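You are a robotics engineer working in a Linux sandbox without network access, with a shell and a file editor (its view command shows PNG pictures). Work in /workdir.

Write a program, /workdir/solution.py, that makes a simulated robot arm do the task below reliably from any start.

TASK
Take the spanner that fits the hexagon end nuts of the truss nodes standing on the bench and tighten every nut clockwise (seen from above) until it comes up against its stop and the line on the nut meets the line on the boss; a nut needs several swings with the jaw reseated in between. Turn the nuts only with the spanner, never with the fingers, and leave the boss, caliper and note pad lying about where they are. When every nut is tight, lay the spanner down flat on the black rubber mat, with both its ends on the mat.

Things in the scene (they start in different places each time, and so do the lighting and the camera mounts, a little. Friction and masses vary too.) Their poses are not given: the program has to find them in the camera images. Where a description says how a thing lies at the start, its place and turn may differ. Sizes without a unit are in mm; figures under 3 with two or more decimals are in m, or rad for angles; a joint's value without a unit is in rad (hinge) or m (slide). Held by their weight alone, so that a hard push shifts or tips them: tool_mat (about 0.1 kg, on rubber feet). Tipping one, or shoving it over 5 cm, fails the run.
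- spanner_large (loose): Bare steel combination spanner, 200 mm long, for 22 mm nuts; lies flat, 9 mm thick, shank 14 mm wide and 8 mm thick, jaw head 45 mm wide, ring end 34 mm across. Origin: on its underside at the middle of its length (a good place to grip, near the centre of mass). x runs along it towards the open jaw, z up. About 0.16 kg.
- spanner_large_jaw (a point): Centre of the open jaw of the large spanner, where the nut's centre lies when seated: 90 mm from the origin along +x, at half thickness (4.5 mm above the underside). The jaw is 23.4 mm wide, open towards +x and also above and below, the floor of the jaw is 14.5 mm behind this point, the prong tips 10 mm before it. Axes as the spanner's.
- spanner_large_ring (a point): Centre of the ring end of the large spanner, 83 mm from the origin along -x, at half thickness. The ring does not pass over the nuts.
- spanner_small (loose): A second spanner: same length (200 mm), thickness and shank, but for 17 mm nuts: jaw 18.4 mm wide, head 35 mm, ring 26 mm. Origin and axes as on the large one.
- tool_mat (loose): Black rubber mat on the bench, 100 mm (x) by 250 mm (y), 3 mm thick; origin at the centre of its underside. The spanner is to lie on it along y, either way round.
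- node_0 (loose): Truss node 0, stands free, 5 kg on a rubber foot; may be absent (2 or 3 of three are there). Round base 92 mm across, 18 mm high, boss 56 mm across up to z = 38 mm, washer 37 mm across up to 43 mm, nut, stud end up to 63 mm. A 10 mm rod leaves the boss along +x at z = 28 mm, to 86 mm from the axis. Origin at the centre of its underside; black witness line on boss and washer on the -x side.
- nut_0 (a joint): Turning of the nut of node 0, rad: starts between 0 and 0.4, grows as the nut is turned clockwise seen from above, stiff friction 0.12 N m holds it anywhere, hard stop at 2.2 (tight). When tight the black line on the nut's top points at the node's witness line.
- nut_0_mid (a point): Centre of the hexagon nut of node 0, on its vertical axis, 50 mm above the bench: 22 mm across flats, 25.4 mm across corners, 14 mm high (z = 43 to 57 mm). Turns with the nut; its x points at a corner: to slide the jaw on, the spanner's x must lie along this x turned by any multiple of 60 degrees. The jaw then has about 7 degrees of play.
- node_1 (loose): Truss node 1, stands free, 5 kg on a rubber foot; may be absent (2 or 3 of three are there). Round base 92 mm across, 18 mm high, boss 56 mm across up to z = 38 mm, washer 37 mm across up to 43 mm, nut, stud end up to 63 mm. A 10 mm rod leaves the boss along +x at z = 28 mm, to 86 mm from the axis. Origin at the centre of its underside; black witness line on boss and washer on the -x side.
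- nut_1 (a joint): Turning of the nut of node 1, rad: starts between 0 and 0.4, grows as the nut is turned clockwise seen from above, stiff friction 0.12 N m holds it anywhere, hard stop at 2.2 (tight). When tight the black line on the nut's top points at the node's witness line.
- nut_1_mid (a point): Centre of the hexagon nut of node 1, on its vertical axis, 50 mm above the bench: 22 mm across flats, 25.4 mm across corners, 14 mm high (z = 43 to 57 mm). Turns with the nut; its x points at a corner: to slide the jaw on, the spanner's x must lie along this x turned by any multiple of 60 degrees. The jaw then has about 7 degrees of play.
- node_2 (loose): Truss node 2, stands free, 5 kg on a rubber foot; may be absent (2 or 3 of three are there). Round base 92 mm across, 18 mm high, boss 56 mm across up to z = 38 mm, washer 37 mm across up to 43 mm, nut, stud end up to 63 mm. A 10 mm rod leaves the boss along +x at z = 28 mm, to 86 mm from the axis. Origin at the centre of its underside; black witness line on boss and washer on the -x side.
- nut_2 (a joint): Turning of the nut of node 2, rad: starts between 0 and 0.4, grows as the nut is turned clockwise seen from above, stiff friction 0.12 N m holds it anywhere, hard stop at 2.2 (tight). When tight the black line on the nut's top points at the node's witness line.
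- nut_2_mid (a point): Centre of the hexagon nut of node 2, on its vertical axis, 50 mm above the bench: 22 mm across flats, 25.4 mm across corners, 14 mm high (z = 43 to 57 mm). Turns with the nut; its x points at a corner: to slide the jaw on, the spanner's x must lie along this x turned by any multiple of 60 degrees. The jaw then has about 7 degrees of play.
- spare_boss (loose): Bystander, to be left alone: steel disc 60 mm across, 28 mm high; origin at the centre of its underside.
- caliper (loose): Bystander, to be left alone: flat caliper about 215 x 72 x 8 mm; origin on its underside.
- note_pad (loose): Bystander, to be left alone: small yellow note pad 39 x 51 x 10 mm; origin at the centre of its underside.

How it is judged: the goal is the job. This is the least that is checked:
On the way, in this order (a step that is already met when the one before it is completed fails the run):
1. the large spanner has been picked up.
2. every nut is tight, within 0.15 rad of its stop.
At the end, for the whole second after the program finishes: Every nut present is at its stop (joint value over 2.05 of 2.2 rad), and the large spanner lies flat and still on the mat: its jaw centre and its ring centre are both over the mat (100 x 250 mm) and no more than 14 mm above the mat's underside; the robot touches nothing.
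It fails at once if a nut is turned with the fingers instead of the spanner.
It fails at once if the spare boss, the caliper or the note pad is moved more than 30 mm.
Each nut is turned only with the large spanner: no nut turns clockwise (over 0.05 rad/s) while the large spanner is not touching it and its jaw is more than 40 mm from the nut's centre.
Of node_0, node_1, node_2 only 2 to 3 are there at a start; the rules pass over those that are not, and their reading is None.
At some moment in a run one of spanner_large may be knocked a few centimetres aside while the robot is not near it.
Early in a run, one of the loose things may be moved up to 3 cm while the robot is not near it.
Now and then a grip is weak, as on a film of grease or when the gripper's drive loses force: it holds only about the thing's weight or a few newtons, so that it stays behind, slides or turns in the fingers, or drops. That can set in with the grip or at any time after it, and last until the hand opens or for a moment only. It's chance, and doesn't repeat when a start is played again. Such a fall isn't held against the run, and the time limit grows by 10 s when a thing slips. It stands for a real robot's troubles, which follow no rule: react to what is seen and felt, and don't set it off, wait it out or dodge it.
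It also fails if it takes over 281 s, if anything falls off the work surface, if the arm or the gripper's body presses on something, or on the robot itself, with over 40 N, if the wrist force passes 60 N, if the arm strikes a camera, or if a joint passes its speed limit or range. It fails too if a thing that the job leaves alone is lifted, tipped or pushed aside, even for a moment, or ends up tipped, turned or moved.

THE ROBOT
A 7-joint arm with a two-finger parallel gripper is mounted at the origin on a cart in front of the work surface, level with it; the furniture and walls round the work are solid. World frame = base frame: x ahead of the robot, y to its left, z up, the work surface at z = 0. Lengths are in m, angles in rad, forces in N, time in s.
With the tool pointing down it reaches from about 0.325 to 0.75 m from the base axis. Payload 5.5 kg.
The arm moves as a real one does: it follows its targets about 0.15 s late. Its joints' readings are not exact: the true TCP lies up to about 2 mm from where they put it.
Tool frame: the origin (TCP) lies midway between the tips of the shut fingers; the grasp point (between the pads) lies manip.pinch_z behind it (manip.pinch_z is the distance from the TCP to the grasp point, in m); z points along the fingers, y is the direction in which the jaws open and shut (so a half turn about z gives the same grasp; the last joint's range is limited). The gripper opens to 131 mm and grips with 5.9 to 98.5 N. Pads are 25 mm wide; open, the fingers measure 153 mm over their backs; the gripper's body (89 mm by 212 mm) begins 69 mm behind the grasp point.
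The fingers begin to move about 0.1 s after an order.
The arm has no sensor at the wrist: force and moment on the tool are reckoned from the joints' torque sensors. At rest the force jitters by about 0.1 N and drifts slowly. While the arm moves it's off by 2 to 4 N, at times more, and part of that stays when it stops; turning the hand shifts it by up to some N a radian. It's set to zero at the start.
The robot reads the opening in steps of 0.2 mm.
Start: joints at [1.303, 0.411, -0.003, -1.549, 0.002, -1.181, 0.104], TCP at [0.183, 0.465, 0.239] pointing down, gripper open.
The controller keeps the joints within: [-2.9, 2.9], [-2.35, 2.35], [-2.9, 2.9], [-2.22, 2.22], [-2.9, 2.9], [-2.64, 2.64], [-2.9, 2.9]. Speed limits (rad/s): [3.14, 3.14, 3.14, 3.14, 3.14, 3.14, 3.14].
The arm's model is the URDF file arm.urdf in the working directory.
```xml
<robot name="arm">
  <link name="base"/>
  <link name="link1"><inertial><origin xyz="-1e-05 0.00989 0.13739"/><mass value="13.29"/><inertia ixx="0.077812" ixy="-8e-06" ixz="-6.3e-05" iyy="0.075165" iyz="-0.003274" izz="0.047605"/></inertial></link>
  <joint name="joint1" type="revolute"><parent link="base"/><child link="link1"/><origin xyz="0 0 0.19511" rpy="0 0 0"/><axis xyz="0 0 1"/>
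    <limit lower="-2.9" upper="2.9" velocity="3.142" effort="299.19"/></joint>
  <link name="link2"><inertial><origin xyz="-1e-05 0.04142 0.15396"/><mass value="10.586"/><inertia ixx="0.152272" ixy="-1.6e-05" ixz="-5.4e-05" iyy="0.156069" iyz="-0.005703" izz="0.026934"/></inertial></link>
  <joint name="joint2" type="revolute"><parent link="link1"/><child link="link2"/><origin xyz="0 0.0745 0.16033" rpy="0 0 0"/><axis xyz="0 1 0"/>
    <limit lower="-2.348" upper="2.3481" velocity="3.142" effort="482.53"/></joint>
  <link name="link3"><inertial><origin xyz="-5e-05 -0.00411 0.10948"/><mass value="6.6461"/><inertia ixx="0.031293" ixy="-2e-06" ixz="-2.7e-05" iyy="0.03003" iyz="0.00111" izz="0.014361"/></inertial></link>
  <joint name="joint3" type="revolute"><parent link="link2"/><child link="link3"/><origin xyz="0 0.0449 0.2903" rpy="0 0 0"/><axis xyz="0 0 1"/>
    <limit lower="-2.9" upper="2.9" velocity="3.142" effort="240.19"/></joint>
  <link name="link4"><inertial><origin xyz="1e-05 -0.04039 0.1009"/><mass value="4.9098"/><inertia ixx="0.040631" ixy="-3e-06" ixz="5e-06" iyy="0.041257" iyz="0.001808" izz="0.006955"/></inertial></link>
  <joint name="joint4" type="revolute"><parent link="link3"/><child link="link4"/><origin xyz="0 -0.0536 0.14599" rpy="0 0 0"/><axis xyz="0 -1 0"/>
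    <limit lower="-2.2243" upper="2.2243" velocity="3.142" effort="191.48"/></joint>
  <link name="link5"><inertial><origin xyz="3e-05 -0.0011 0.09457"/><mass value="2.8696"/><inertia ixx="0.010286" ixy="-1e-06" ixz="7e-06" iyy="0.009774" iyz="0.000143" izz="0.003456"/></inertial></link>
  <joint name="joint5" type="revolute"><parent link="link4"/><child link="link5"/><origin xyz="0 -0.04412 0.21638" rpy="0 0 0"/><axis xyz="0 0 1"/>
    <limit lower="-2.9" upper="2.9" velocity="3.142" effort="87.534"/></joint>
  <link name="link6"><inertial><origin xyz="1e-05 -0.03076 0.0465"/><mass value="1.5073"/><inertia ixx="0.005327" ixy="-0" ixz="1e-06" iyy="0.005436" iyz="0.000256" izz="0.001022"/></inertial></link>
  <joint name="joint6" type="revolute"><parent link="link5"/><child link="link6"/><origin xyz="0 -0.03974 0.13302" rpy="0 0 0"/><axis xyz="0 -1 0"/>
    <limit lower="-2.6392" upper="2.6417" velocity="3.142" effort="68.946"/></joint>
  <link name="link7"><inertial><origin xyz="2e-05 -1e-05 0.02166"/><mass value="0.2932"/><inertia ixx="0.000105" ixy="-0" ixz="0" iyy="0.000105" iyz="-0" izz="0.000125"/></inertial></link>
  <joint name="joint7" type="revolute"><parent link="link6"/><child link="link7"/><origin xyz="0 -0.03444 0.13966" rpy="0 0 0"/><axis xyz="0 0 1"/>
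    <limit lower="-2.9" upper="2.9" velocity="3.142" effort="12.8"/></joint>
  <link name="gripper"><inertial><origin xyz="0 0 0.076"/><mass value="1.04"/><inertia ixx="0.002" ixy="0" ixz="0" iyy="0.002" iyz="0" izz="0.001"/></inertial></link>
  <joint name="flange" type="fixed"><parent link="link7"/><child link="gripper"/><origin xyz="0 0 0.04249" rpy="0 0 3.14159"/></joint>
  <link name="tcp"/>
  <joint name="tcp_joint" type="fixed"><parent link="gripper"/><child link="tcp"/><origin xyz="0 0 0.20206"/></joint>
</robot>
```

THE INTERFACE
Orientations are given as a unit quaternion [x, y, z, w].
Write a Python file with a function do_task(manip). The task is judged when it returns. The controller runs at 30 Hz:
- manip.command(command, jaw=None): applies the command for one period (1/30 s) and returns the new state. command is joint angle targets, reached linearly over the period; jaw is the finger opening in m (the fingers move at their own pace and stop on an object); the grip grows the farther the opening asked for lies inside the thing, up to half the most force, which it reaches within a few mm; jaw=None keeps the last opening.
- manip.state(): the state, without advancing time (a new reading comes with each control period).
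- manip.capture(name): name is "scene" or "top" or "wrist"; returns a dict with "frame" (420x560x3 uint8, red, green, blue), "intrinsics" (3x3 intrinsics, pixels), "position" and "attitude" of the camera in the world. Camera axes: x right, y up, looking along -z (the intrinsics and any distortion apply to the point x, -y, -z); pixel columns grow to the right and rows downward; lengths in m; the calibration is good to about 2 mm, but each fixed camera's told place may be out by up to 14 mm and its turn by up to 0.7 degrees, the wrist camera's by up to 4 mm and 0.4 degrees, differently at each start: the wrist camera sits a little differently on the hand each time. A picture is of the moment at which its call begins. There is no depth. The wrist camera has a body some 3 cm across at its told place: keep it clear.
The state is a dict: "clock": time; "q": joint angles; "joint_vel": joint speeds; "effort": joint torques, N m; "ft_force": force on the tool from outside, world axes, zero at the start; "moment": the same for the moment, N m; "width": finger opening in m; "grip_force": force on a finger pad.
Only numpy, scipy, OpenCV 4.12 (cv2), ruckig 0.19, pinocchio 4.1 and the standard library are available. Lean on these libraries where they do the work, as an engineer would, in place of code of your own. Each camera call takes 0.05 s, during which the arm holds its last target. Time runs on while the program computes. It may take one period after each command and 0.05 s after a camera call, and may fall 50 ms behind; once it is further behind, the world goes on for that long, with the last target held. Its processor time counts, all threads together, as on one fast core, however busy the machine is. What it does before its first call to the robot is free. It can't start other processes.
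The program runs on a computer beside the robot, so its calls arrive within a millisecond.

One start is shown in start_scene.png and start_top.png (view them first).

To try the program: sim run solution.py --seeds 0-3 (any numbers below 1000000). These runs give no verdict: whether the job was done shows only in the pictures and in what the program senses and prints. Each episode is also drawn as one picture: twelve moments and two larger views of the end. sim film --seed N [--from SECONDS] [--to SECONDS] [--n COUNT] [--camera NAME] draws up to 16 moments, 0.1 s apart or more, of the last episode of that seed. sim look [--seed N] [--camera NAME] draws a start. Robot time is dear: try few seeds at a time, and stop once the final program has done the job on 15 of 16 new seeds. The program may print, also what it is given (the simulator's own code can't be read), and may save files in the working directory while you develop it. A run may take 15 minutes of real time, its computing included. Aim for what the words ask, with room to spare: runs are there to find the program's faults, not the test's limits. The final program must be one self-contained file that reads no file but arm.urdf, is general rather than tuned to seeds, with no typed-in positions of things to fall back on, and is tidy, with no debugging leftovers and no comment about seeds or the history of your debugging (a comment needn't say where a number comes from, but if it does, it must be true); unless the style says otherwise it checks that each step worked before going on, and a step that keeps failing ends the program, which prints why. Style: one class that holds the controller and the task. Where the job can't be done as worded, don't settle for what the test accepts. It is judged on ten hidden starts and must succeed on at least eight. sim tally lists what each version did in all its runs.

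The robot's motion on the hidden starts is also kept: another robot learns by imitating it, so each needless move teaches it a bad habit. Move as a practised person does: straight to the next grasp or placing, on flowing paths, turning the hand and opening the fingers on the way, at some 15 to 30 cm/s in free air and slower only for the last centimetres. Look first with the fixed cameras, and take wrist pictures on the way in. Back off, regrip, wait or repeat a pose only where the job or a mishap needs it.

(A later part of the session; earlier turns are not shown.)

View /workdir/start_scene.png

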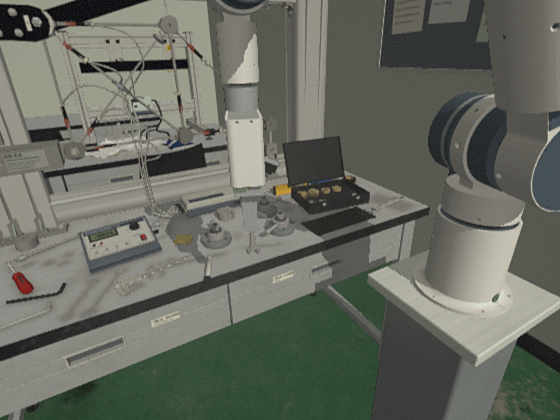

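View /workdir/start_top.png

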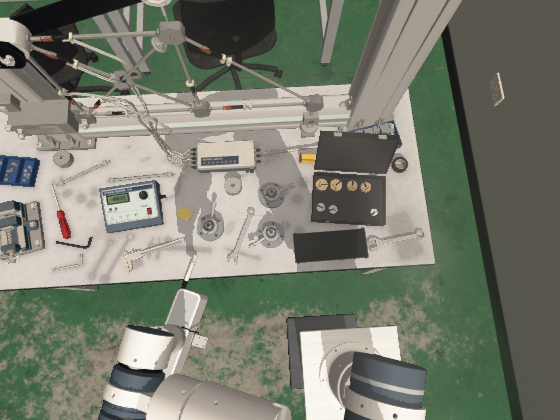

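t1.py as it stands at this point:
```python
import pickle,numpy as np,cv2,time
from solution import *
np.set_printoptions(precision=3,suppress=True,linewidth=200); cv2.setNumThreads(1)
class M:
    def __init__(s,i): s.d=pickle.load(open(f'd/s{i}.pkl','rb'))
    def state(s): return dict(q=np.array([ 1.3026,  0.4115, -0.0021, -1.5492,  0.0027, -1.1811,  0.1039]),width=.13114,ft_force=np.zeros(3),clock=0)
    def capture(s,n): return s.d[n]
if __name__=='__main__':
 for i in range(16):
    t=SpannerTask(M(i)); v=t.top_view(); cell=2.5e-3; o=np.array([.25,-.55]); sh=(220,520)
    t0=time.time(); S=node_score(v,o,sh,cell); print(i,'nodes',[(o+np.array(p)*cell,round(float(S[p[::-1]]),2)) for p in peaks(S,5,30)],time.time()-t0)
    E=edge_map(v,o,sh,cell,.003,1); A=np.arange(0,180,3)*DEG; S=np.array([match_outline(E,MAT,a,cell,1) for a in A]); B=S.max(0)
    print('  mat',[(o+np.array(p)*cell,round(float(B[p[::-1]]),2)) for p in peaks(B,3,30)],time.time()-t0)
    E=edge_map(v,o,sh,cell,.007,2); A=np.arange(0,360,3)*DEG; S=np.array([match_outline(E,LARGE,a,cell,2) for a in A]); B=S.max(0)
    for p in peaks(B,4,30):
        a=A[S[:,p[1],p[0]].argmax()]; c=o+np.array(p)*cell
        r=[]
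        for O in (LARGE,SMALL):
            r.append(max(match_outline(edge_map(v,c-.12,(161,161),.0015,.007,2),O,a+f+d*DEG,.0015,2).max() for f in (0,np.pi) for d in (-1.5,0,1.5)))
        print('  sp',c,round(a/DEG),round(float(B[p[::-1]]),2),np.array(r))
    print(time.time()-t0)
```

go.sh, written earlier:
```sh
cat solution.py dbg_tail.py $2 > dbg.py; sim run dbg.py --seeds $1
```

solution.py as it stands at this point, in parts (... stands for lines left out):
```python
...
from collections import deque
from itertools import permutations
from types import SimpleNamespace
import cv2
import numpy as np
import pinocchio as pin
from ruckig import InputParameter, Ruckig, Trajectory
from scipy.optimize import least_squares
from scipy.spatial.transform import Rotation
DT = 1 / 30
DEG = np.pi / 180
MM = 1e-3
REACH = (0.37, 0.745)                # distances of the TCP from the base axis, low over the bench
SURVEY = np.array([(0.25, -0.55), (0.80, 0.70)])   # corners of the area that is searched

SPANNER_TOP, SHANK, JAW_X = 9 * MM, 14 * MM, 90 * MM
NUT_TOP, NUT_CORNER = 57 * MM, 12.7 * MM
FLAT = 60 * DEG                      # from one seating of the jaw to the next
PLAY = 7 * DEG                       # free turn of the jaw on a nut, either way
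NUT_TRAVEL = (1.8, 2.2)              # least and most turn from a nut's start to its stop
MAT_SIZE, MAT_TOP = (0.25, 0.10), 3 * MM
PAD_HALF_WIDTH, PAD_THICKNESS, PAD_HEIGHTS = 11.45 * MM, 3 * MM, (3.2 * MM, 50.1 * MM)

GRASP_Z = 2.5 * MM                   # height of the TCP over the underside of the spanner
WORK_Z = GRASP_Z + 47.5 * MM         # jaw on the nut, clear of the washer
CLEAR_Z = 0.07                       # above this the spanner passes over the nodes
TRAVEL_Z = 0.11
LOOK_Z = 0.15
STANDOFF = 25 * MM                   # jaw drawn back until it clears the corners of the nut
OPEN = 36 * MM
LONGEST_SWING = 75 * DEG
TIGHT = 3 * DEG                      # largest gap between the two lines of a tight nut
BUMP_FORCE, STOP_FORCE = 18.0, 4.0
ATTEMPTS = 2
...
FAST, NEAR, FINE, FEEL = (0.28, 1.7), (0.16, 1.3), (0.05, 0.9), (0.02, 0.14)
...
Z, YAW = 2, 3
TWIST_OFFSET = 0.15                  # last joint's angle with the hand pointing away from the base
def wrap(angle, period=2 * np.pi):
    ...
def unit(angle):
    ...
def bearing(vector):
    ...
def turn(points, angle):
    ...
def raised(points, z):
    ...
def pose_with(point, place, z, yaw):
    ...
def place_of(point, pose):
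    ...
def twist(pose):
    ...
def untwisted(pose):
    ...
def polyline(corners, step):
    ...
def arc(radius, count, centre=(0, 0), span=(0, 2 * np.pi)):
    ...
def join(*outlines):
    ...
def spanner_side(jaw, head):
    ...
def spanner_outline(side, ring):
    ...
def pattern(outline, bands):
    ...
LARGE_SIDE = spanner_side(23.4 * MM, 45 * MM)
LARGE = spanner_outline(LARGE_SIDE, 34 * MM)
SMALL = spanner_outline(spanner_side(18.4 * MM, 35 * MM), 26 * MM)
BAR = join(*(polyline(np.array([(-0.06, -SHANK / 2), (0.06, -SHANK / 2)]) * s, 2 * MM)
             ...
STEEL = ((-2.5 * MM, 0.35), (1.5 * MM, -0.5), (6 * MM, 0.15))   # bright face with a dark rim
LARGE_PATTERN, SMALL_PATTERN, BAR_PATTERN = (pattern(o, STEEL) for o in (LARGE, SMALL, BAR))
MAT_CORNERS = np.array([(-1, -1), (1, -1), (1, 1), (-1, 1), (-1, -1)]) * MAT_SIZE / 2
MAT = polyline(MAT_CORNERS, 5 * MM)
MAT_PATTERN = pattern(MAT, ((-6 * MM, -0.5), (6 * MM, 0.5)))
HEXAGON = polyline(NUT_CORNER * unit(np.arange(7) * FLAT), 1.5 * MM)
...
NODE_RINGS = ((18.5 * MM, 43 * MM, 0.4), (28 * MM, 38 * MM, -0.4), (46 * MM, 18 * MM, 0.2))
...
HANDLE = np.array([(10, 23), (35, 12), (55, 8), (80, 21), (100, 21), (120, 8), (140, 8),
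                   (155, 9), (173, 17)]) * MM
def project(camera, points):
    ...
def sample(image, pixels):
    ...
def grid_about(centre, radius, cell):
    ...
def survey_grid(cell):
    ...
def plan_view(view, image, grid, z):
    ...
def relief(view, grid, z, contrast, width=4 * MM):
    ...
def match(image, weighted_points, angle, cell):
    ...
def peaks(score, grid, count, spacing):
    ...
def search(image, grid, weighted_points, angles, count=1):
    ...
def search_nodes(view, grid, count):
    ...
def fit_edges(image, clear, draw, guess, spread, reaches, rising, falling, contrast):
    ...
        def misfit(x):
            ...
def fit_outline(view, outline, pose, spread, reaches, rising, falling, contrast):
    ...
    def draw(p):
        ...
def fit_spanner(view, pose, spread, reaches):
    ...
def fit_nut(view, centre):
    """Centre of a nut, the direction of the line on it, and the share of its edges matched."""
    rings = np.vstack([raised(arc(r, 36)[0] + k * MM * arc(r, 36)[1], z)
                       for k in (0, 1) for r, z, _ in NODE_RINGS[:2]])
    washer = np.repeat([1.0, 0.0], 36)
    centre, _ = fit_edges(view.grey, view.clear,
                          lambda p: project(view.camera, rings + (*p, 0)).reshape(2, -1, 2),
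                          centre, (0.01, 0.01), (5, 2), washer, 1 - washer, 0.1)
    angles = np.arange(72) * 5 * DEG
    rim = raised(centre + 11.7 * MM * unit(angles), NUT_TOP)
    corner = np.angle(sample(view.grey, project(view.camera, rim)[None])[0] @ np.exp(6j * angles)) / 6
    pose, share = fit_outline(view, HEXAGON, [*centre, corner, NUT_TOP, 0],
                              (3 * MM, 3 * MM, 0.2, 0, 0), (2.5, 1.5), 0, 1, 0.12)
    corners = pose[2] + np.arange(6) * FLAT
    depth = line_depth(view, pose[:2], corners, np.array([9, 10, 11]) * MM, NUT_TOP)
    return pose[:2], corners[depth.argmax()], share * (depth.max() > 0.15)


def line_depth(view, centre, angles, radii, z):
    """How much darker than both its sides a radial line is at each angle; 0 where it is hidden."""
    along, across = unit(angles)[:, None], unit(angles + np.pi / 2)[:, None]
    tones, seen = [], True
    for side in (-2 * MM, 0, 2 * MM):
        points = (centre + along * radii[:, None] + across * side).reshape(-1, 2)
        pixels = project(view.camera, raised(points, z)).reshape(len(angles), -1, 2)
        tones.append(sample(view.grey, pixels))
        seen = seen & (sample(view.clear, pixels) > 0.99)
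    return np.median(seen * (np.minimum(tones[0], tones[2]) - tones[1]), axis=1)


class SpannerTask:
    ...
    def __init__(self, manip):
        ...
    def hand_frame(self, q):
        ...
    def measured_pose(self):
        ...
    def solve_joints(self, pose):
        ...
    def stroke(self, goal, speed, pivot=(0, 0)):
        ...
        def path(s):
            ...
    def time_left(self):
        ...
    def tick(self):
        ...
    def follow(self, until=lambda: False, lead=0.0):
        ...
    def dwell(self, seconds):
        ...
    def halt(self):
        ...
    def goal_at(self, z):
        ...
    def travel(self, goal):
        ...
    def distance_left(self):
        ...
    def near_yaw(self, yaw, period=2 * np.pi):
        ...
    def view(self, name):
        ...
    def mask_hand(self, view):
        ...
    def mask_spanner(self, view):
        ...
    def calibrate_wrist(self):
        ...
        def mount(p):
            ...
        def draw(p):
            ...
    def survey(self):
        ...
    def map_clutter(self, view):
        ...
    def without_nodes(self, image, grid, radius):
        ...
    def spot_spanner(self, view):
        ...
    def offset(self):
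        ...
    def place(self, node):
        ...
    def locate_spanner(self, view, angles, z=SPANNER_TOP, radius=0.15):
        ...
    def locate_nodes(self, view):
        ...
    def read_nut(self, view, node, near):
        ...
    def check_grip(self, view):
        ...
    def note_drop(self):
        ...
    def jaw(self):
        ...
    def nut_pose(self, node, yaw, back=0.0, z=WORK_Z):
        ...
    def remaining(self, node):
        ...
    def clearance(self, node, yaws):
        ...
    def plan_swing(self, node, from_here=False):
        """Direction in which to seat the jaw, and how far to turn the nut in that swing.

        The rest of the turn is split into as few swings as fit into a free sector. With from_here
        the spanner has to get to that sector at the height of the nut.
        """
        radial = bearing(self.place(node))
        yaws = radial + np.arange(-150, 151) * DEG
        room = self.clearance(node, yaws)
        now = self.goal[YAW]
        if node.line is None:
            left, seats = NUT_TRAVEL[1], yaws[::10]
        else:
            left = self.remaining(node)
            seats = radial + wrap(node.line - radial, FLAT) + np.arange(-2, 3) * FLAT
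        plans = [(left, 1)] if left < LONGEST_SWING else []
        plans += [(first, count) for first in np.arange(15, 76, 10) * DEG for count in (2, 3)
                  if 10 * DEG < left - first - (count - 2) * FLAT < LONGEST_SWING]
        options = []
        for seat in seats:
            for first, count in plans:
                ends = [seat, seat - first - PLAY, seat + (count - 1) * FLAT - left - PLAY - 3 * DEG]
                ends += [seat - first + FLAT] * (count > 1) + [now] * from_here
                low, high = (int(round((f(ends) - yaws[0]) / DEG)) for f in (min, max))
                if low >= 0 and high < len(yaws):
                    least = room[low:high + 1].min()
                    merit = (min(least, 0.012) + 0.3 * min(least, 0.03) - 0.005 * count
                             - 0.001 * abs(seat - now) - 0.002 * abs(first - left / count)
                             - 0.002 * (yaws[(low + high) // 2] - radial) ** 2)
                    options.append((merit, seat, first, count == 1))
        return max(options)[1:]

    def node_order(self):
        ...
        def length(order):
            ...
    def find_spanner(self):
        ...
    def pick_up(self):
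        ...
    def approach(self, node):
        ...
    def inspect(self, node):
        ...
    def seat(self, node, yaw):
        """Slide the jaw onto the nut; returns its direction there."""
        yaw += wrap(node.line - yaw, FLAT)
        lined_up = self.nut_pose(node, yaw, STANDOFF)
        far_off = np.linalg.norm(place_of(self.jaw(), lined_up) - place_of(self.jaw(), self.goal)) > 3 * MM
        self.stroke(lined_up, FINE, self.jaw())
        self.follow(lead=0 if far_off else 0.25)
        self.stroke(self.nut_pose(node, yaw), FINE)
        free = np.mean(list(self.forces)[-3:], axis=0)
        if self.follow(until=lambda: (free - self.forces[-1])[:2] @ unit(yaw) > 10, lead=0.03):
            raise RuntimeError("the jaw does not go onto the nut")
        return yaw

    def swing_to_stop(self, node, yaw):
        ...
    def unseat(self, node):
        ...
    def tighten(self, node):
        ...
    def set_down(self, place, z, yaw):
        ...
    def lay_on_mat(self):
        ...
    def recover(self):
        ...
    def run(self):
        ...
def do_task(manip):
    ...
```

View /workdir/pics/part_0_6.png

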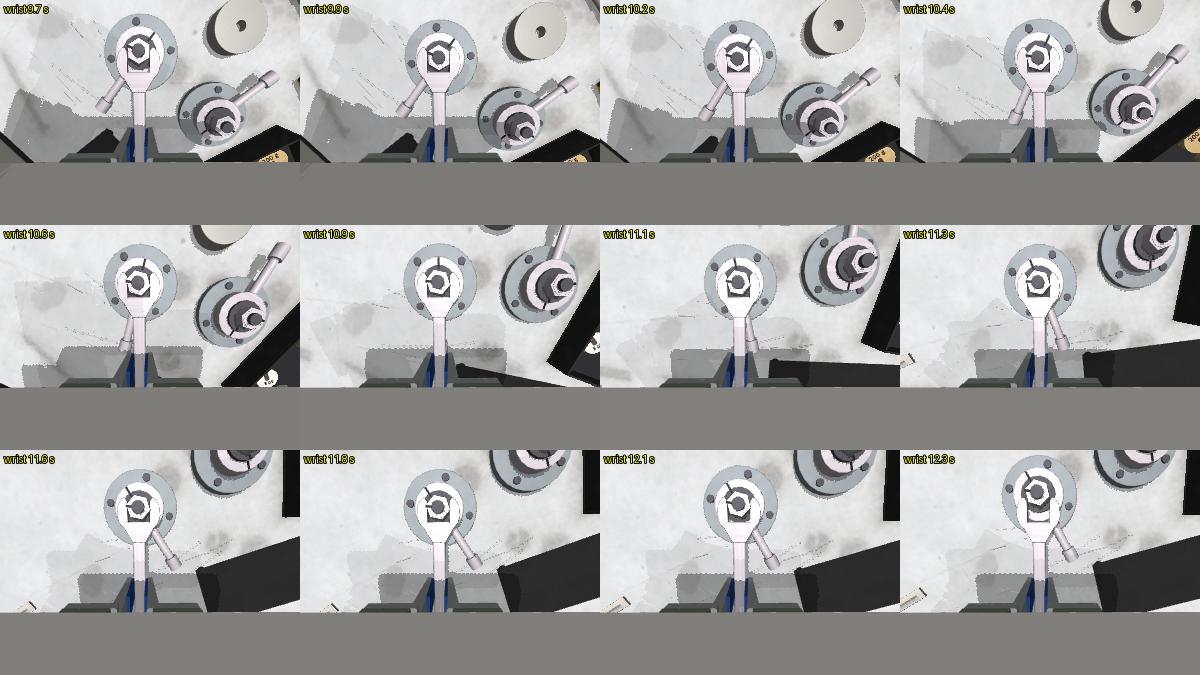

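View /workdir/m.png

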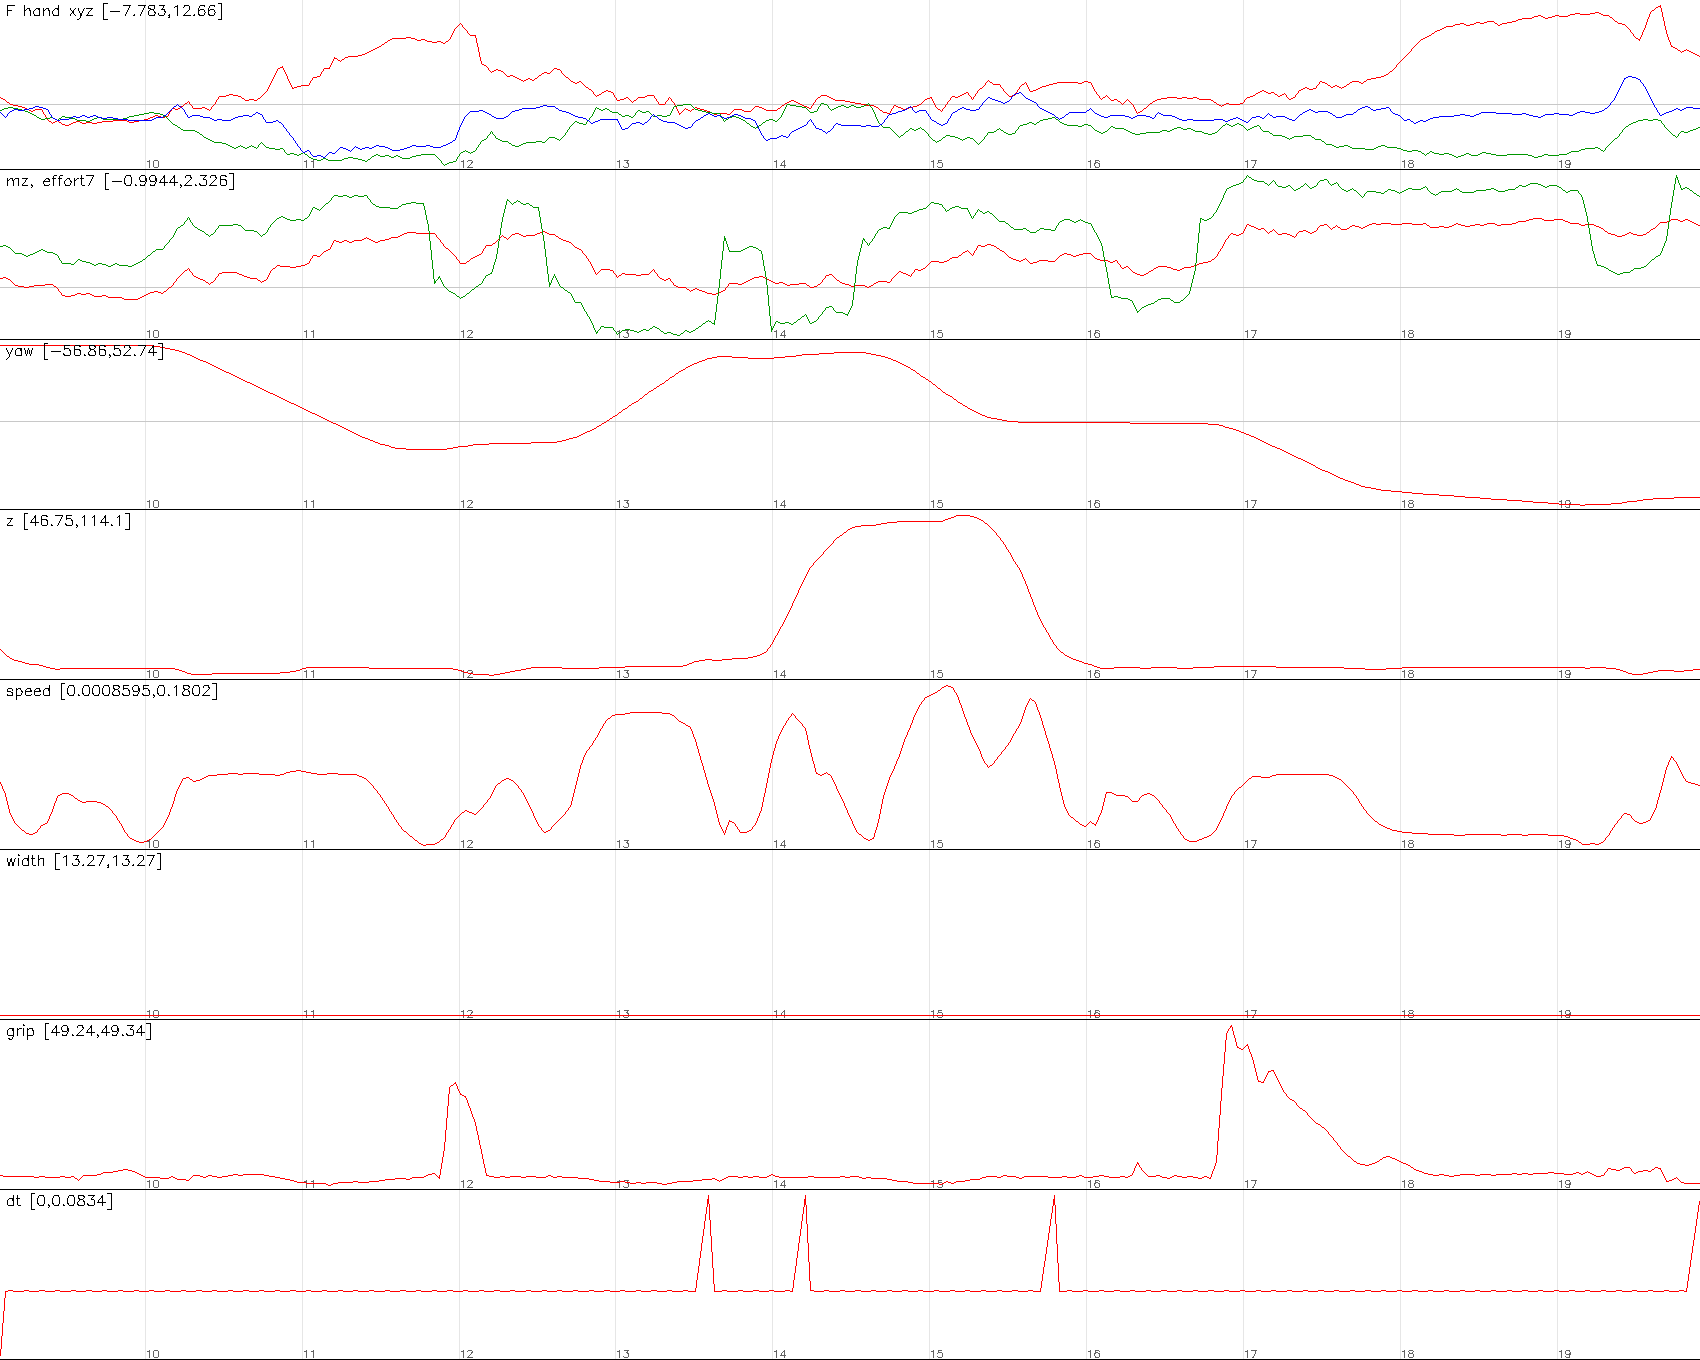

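```bash
cd /workdir; python - <<'E'
s=open('solution.py').read()
s=s.replace("NUT_TRAVEL = (1.8, 2.2) ","LINE_OFFSET = 2.2 - 2 * FLAT        # from a corner of the nut anticlockwise to the line on it\nNUT_TRAVEL = (1.8, 2.2) ")
s=s.replace('''    corners = pose[2] + np.arange(6) * FLAT
    depth = line_depth(view, pose[:2], corners, np.array([9, 10, 11]) * MM, NUT_TOP)
    return pose[:2], corners[depth.argmax()], share * (depth.max() > 0.15)''','''    lines = pose[2] + LINE_OFFSET + np.arange(6) * FLAT
    depth = line_depth(view, pose[:2], lines, np.array([8, 9, 10]) * MM, NUT_TOP)
    return pose[:2], lines[depth.argmax()], share * (depth.max() > 0.15)''')
s=s.replace("for side in (-2 * MM, 0, 2 * MM)","for side in (-1.8 * MM, 0, 1.8 * MM)")
s=s.replace("wrap(node.line - radial, FLAT)","wrap(node.line - LINE_OFFSET - radial, FLAT)").replace("wrap(node.line - yaw, FLAT)","wrap(node.line - LINE_OFFSET - yaw, FLAT)")
open('solution.py','w').write(s)
E
cat > x1.py <<'E'
def _look(self,node,tag):
    v=self.view('wrist'); p,l,s=fit_nut(SimpleNamespace(grey=v.grey,clear=v.in_hand.clear,camera=v.camera),node.place); m=self.measured_pose()
    _ev('LOOK',tag,'lag',round(wrap(l-LINE_OFFSET-m[3],FLAT)/DEG,1),'left',round(wrap(l-node.witness)/DEG,1),'nut in hand',turn(p-m[:2],-m[3])/MM, 'z',round(m[2]/MM,1))
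def _unseat(self,node):
    self.follow(); self.dwell(.3); _look(self,node,'end')
    yaw = self.goal[YAW] + self.held[2] + 0.7 * PLAY
    self.stroke(self.nut_pose(node, yaw), NEAR, self.jaw()); self.follow(); self.dwell(.3); _look(self,node,'eased')
    self.stroke(self.nut_pose(node, yaw, STANDOFF), NEAR); self.follow(); self.dwell(.3); _look(self,node,'out')
SpannerTask.unseat=_unseat
_s0=SpannerTask.seat
def _seat(self,node,yaw):
    r=_s0(self,node,yaw); self.follow(); self.dwell(.3); _look(self,node,'in'); return r
SpannerTask.seat=_seat
def _sw(self,node,yaw):
    stop=yaw-PLAY-self.remaining(node)
    self.stroke(self.nut_pose(node, stop + 5*DEG), NEAR[:1] + FINE[1:], self.jaw()); self.follow(lead=.2)
    self.stroke(self.nut_pose(node, stop - 14*DEG), FEEL, self.jaw()); self.dwell(.3)
    free, along = np.mean(list(self.forces)[-3:], axis=0), unit(stop + np.pi / 2)
    def f():
        _ev('   feel',round((stop-self.measured_pose()[3])/DEG,1),turn((self.forces[-1]-free)[:2],-stop),round(self.state['moment'][2],2),round(self.state['effort'][6],2),round(self.state['width']/MM,1),round(self.state['grip_force'],2))
        return (free - self.forces[-1])[:2] @ along > 8
    r=self.follow(until=f); self.halt(); return r
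SpannerTask.swing_to_stop=_sw
E
rm -f d/r*; sh go.sh 6 x1.py; awk '!/feel/ || (n++%3==0)' d/r*.txt | grep -v fit_
```

```text
seed 6: ran (49.72 s, 1.02 s of it while the program computed)
  peaks (forces smoothed over 0.04 s; joint_speed as a share of its limit): {'wrist_N': 9.15, 'joint_speed': 0.5}
  printed:
    Done: 2 nuts are tight and the spanner lies on the mat.
    LOG 1095
seed 6 drawn, picture: /workdir/pics/film_20_6.png
1 run
  0.00 pic 0 wrist
  0.00 pic 1 top
  0.00 pick_up
  2.48 pic 2 wrist
  2.60    read_nut (1, 'left', 104.8, 'witness', 13.9, 1)
  3.53 pic 3 wrist
  4.52 pic 4 wrist
  4.52 approach
  4.52    plan_swing (array([52.65, 65.  ]), False, 'room', 25)
  6.10 pic 5 wrist
  6.22    read_nut False
  6.28    read_nut (1, 'left', 103.9, 'witness', 14.6, 1)
  6.32    plan_swing (array([52.49, 65.  ]), False, 'room', 27)
  7.05 pic 6 wrist
  7.05    read_nut (1, 'left', 103.6, 'witness', 15.0, 1)
  7.13 seat
  8.20 pic 7 wrist
  8.20 LOOK in lag -0.3 left 103.5 nut in hand [89.29 -0.58] z 49.8
 10.38 pic 8 wrist
 10.38 LOOK end lag 18.5 left 50.4 nut in hand [90.11  0.24] z 49.5
 11.27 pic 9 wrist
 11.27 LOOK eased lag 13.7 left 50.3 nut in hand [92.22 -0.89] z 47.0
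 12.28 pic 10 wrist
 12.28 LOOK out lag 13.7 left 50.3 nut in hand [115.57   0.37] z 49.8
 12.28    plan_swing (array([47.61, 38.65]), True, 'room', 44)
 13.50 pic 11 wrist
 13.50    read_nut (1, 'left', 50.4, 'witness', 15.0, 1)
 13.58 seat
 15.45 pic 12 wrist
 15.45 LOOK in lag -0.1 left 50.5 nut in hand [89.29  0.1 ] z 50.0
 17.07    feel -4.7 [0.07 0.26] 0.8 1.52 13.3 49.25
 17.17    feel -3.8 [-0.49  0.9 ] 0.78 1.52 13.3 49.25
 17.27    feel -3.0 [-0.8   0.88] 0.76 1.47 13.3 49.25
 17.37    feel -2.2 [-0.67  0.91] 0.78 1.44 13.3 49.25
 17.47    feel -1.4 [-0.61  0.83] 0.77 1.47 13.3 49.25
 17.57    feel -0.6 [-0.78  0.85] 0.75 1.45 13.3 49.25
 17.67    feel 0.3 [-0.7   0.75] 0.69 1.46 13.3 49.25
 17.77    feel 1.1 [-0.68  0.73] 0.7 1.48 13.3 49.24
 17.87    feel 1.9 [-0.46  0.21] 0.76 1.45 13.3 49.25
 17.97    feel 2.7 [-0.41  0.32] 0.75 1.49 13.3 49.24
 18.07    feel 3.5 [-0.72  0.12] 0.74 1.46 13.3 49.25
 18.17    feel 4.3 [-0.92 -0.02] 0.7 1.44 13.3 49.25
 18.27    feel 5.1 [-0.72  0.11] 0.7 1.45 13.3 49.25
 18.37    feel 5.9 [-0.99 -0.05] 0.71 1.42 13.3 49.25
 18.47    feel 6.7 [-0.73 -0.15] 0.75 1.43 13.3 49.25
 18.57    feel 7.5 [-0.51 -0.3 ] 0.78 1.5 13.3 49.25
 18.67    feel 8.3 [-0.75 -0.44] 0.77 1.51 13.3 49.25
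 18.77    feel 9.1 [-0.48 -0.79] 0.84 1.54 13.3 49.25
 18.87    feel 9.9 [-0.75 -1.01] 0.85 1.6 13.3 49.25
 18.97    feel 10.7 [-0.57 -1.06] 0.88 1.58 13.3 49.25
 19.07    feel 11.4 [-0.29 -0.99] 0.86 1.56 13.3 49.25
 19.17    feel 12.3 [-0.56 -0.28] 0.88 1.61 13.3 49.25
 19.27    feel 13.0 [-0.92 -0.21] 0.95 1.64 13.3 49.25
 19.63 pic 13 wrist
 19.63 LOOK end lag 20.6 left -0.0 nut in hand [90.39 -0.02] z 49.9
 20.52 pic 14 wrist
 20.52 LOOK eased lag 15.4 left -0.1 nut in hand [91.16 -0.36] z 49.3
 21.53 pic 15 wrist
 21.53 LOOK out lag 15.4 left -0.2 nut in hand [115.07   0.12] z 50.1
 21.53 pic 16 wrist
 21.53    read_nut (1, 'left', 0.2, 'witness', 14.8, 1)
 21.67 approach
 21.67    plan_swing (array([-5.98, 45.  ]), False, 'room', 8)
 22.70 pic 17 wrist
 22.82    read_nut (0, 'left', 106.7, 'witness', -177.1, 1)
 22.85    plan_swing (array([-16.47,  35.  ]), False, 'room', 7)
 23.75 pic 18 wrist
 23.75    read_nut (0, 'left', 106.7, 'witness', -177.1, 1)
 23.83 seat
 24.90 pic 19 wrist
 24.90 LOOK in lag 0.1 left 106.8 nut in hand [89.58 -0.18] z 50.0
 26.52 pic 20 wrist
 26.52 LOOK end lag 14.6 left 79.3 nut in hand [88.07  0.22] z 49.9
 27.40 pic 21 wrist
 27.40 LOOK eased lag 9.5 left 79.1 nut in hand [90.25 -0.11] z 49.5
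 28.42 pic 22 wrist
 28.42 LOOK out lag 9.8 left 79.4 nut in hand [115.46  -0.56] z 50.1
 28.42    plan_swing (array([ 8.52, 55.  ]), False, 'room', 14)
 29.63 pic 23 wrist
 29.63    read_nut (0, 'left', 79.9, 'witness', -177.4, 1)
 29.72 seat
 31.42 pic 24 wrist
 31.42 LOOK in lag -0.1 left 79.9 nut in hand [89.4   0.08] z 50.1
 33.40 pic 25 wrist
 33.40 LOOK end lag 15.4 left 33.3 nut in hand [88.82  0.47] z 49.9
 34.28 pic 26 wrist
 34.28 LOOK eased lag 10.3 left 33.2 nut in hand [91.71 -0.47] z 49.2
 35.30 pic 27 wrist
 35.30 LOOK out lag 10.7 left 33.6 nut in hand [115.75  -0.57] z 50.0
 35.30    plan_swing (array([21.54, 24.94]), True, 'room', -10)
 36.52 pic 28 wrist
 36.52    read_nut (0, 'left', 33.8, 'witness', -177.5, 1)
 36.60 seat
 38.33 pic 29 wrist
 38.33 LOOK in lag -0.1 left 33.8 nut in hand [89.31 -0.41] z 49.9
 39.65    feel -4.4 [-0.21 -0.37] 0.6 1.29 13.3 49.26
 39.75    feel -3.5 [-0.    0.12] 0.6 1.29 13.3 49.25
 39.85    feel -2.7 [ 1.3  -0.02] 0.75 1.5 13.3 49.25
 39.95    feel -1.9 [1.61 0.07] 0.73 1.45 13.3 49.25
 40.05    feel -1.1 [ 1.57 -0.26] 0.76 1.48 13.3 49.25
 40.15    feel -0.3 [ 1.67 -0.12] 0.75 1.48 13.3 49.25
 40.25    feel 0.5 [1.41 0.1 ] 0.7 1.4 13.3 49.25
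 40.35    feel 1.3 [ 1.09 -0.02] 0.66 1.39 13.3 49.25
 40.45    feel 2.1 [1.04 0.17] 0.66 1.33 13.3 49.25
 40.55    feel 2.9 [1.28 0.27] 0.66 1.4 13.3 49.25
 40.65    feel 3.7 [1.37 0.4 ] 0.67 1.38 13.3 49.25
 40.75    feel 4.5 [1.47 0.  ] 0.75 1.5 13.3 49.25
 40.85    feel 5.3 [1.45 0.35] 0.71 1.38 13.3 49.25
 40.95    feel 6.1 [ 1.41 -0.24] 0.74 1.45 13.3 49.25
 41.05    feel 6.9 [ 1.57 -0.03] 0.8 1.5 13.3 49.25
 41.15    feel 7.7 [ 1.34 -0.42] 0.81 1.49 13.3 49.25
 41.25    feel 8.5 [ 2.01 -0.81] 0.95 1.66 13.3 49.25
 41.35    feel 9.3 [ 1.77 -0.98] 0.95 1.69 13.3 49.25
 41.45    feel 10.1 [ 1.62 -1.27] 0.97 1.69 13.3 49.25
 41.55    feel 10.9 [ 0.83 -1.  ] 0.97 1.67 13.3 49.25
 41.65    feel 11.7 [ 0.91 -1.78] 1.07 1.78 13.3 49.25
 41.75    feel 12.5 [ 0.53 -0.75] 1.05 1.78 13.3 49.25
 41.85    feel 13.3 [ 0.36 -0.94] 1.0 1.66 13.3 49.25
 42.18 pic 30 wrist
 42.18 LOOK end lag 20.6 left 0.1 nut in hand [89.91  0.11] z 49.9
 43.07 pic 31 wrist
 43.07 LOOK eased lag 15.8 left 0.3 nut in hand [90.6  -0.39] z 49.4
 44.08 pic 32 wrist
 44.08 LOOK out lag 15.6 left 0.0 nut in hand [115.15   0.06] z 50.0
 44.08 pic 33 wrist
 44.08    read_nut (0, 'left', 0.4, 'witness', -177.5, 1)
 44.22 lay_on_mat
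 45.42 pic 34 wrist
 45.53 set_down
 48.20 pic 35 wrist
```

```bash
cd /workdir; cat > t4.py <<'E'
from t1 import *
import solution as S
S.STANDOFF=.022
for i in range(16):
    t=SpannerTask(M(i)); t.spot_spanner=lambda v:None; t.survey()
    for n in t.nodes: n.place=n.top
    for n in t.nodes:
        y=bearing(n.place)+np.arange(-150,151)*DEG; r=t.clearance(n,y); out=[]
        for m in (.0,.01):
            ok=np.r_[0,r>m,0].astype(int); a,b=np.where(np.diff(ok)==1)[0],np.where(np.diff(ok)==-1)[0]; out.append([(int(p-150),int(q-p)) for p,q in zip(a,b) if q-p>25])
        print(i,n.place,*out)
E
python t4.py
```

```text
0 [0.633 0.355] [(-73, 161)] [(-70, 151)]
0 [0.515 0.51 ] [(-104, 178)] [(-98, 169)]
1 [0.415 0.375] [(-150, 227), (95, 26)] [(-150, 224)]
1 [0.528 0.23 ] [(-138, 54), (-66, 104), (120, 31)] [(-133, 45), (-63, 96), (123, 28)]
1 [0.613 0.345] [(-116, 70), (-29, 42), (36, 63)] [(-110, 61), (-26, 34), (41, 50)]
2 [0.538 0.262] [(-150, 35), (-99, 146), (96, 55)] [(-150, 30), (-95, 139), (101, 47)]
2 [0.57  0.147] [(-137, 33), (-72, 86)] [(-67, 74)]
2 [0.515 0.415] [(-139, 191), (68, 36)] [(-136, 184), (72, 26)]
3 [0.615 0.18 ] [(-129, 51), (-59, 71)] [(-125, 43), (-56, 63)]
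3 [0.508 0.323] [(-150, 236), (105, 27)] [(-150, 206)]
4 [0.573 0.295] [(-148, 44), (-86, 126), (75, 58)] [(-145, 37), (-82, 118), (83, 45)]
4 [0.512 0.445] [(-126, 188)] [(-122, 180)]
5 [0.555 0.412] [(-108, 173)] [(-105, 167)]
5 [0.617 0.247] [(-81, 102), (103, 43)] [(-78, 96), (106, 31)]
6 [0.607 0.147] [(-150, 44), (-75, 78)] [(-150, 39), (-70, 68)]
6 [0.58 0.27] [(-150, 186), (94, 57)] [(-150, 183), (98, 53)]
7 [0.64  0.167] [(-114, 26), (-84, 93)] [(-78, 83)]
7 [0.57 0.38] [(-108, 181)] [(-104, 172)]
8 [0.52  0.502] [(-105, 211)] [(-99, 199)]
8 [0.672 0.175] [(-106, 110)] [(-101, 102)]
9 [0.595 0.167] [(-130, 36), (-64, 75)] [(-127, 28), (-60, 65)]
9 [0.538 0.285] [(-150, 35), (-99, 146), (103, 41)] [(-150, 29), (-93, 137), (108, 32)]
9 [0.51  0.432] [(-141, 194), (69, 41)] [(-133, 180), (75, 26)]
10 [0.528 0.35 ] [(-150, 27), (-103, 193), (104, 47)] [(-100, 187), (107, 44)]
10 [0.665 0.188] [(-124, 52), (-58, 64)] [(-117, 42), (-55, 58)]
10 [0.497 0.518] [(-108, 153), (64, 45)] [(-102, 143), (68, 35)]
11 [0.643 0.16 ] [(-114, 115)] [(-109, 105)]
11 [0.603 0.402] [(-104, 190)] [(-98, 179)]
12 [0.568 0.392] [(-112, 164)] [(-109, 158)]
12 [0.583 0.198] [(-95, 116), (125, 26)] [(-92, 107)]
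13 [0.502 0.385] [(-150, 266)] [(-150, 261)]
13 [0.637 0.35 ] [(-102, 47), (-30, 133)] [(-97, 37), (-25, 123)]
14 [0.528 0.265] [(-150, 197)] [(-150, 194)]
14 [0.655 0.227] [(-112, 63), (-21, 33)] [(-104, 50)]
15 [0.528 0.478] [(-111, 223)] [(-105, 211)]
15 [0.613 0.215] [(-150, 172), (120, 31)] [(-150, 167), (123, 28)]
```

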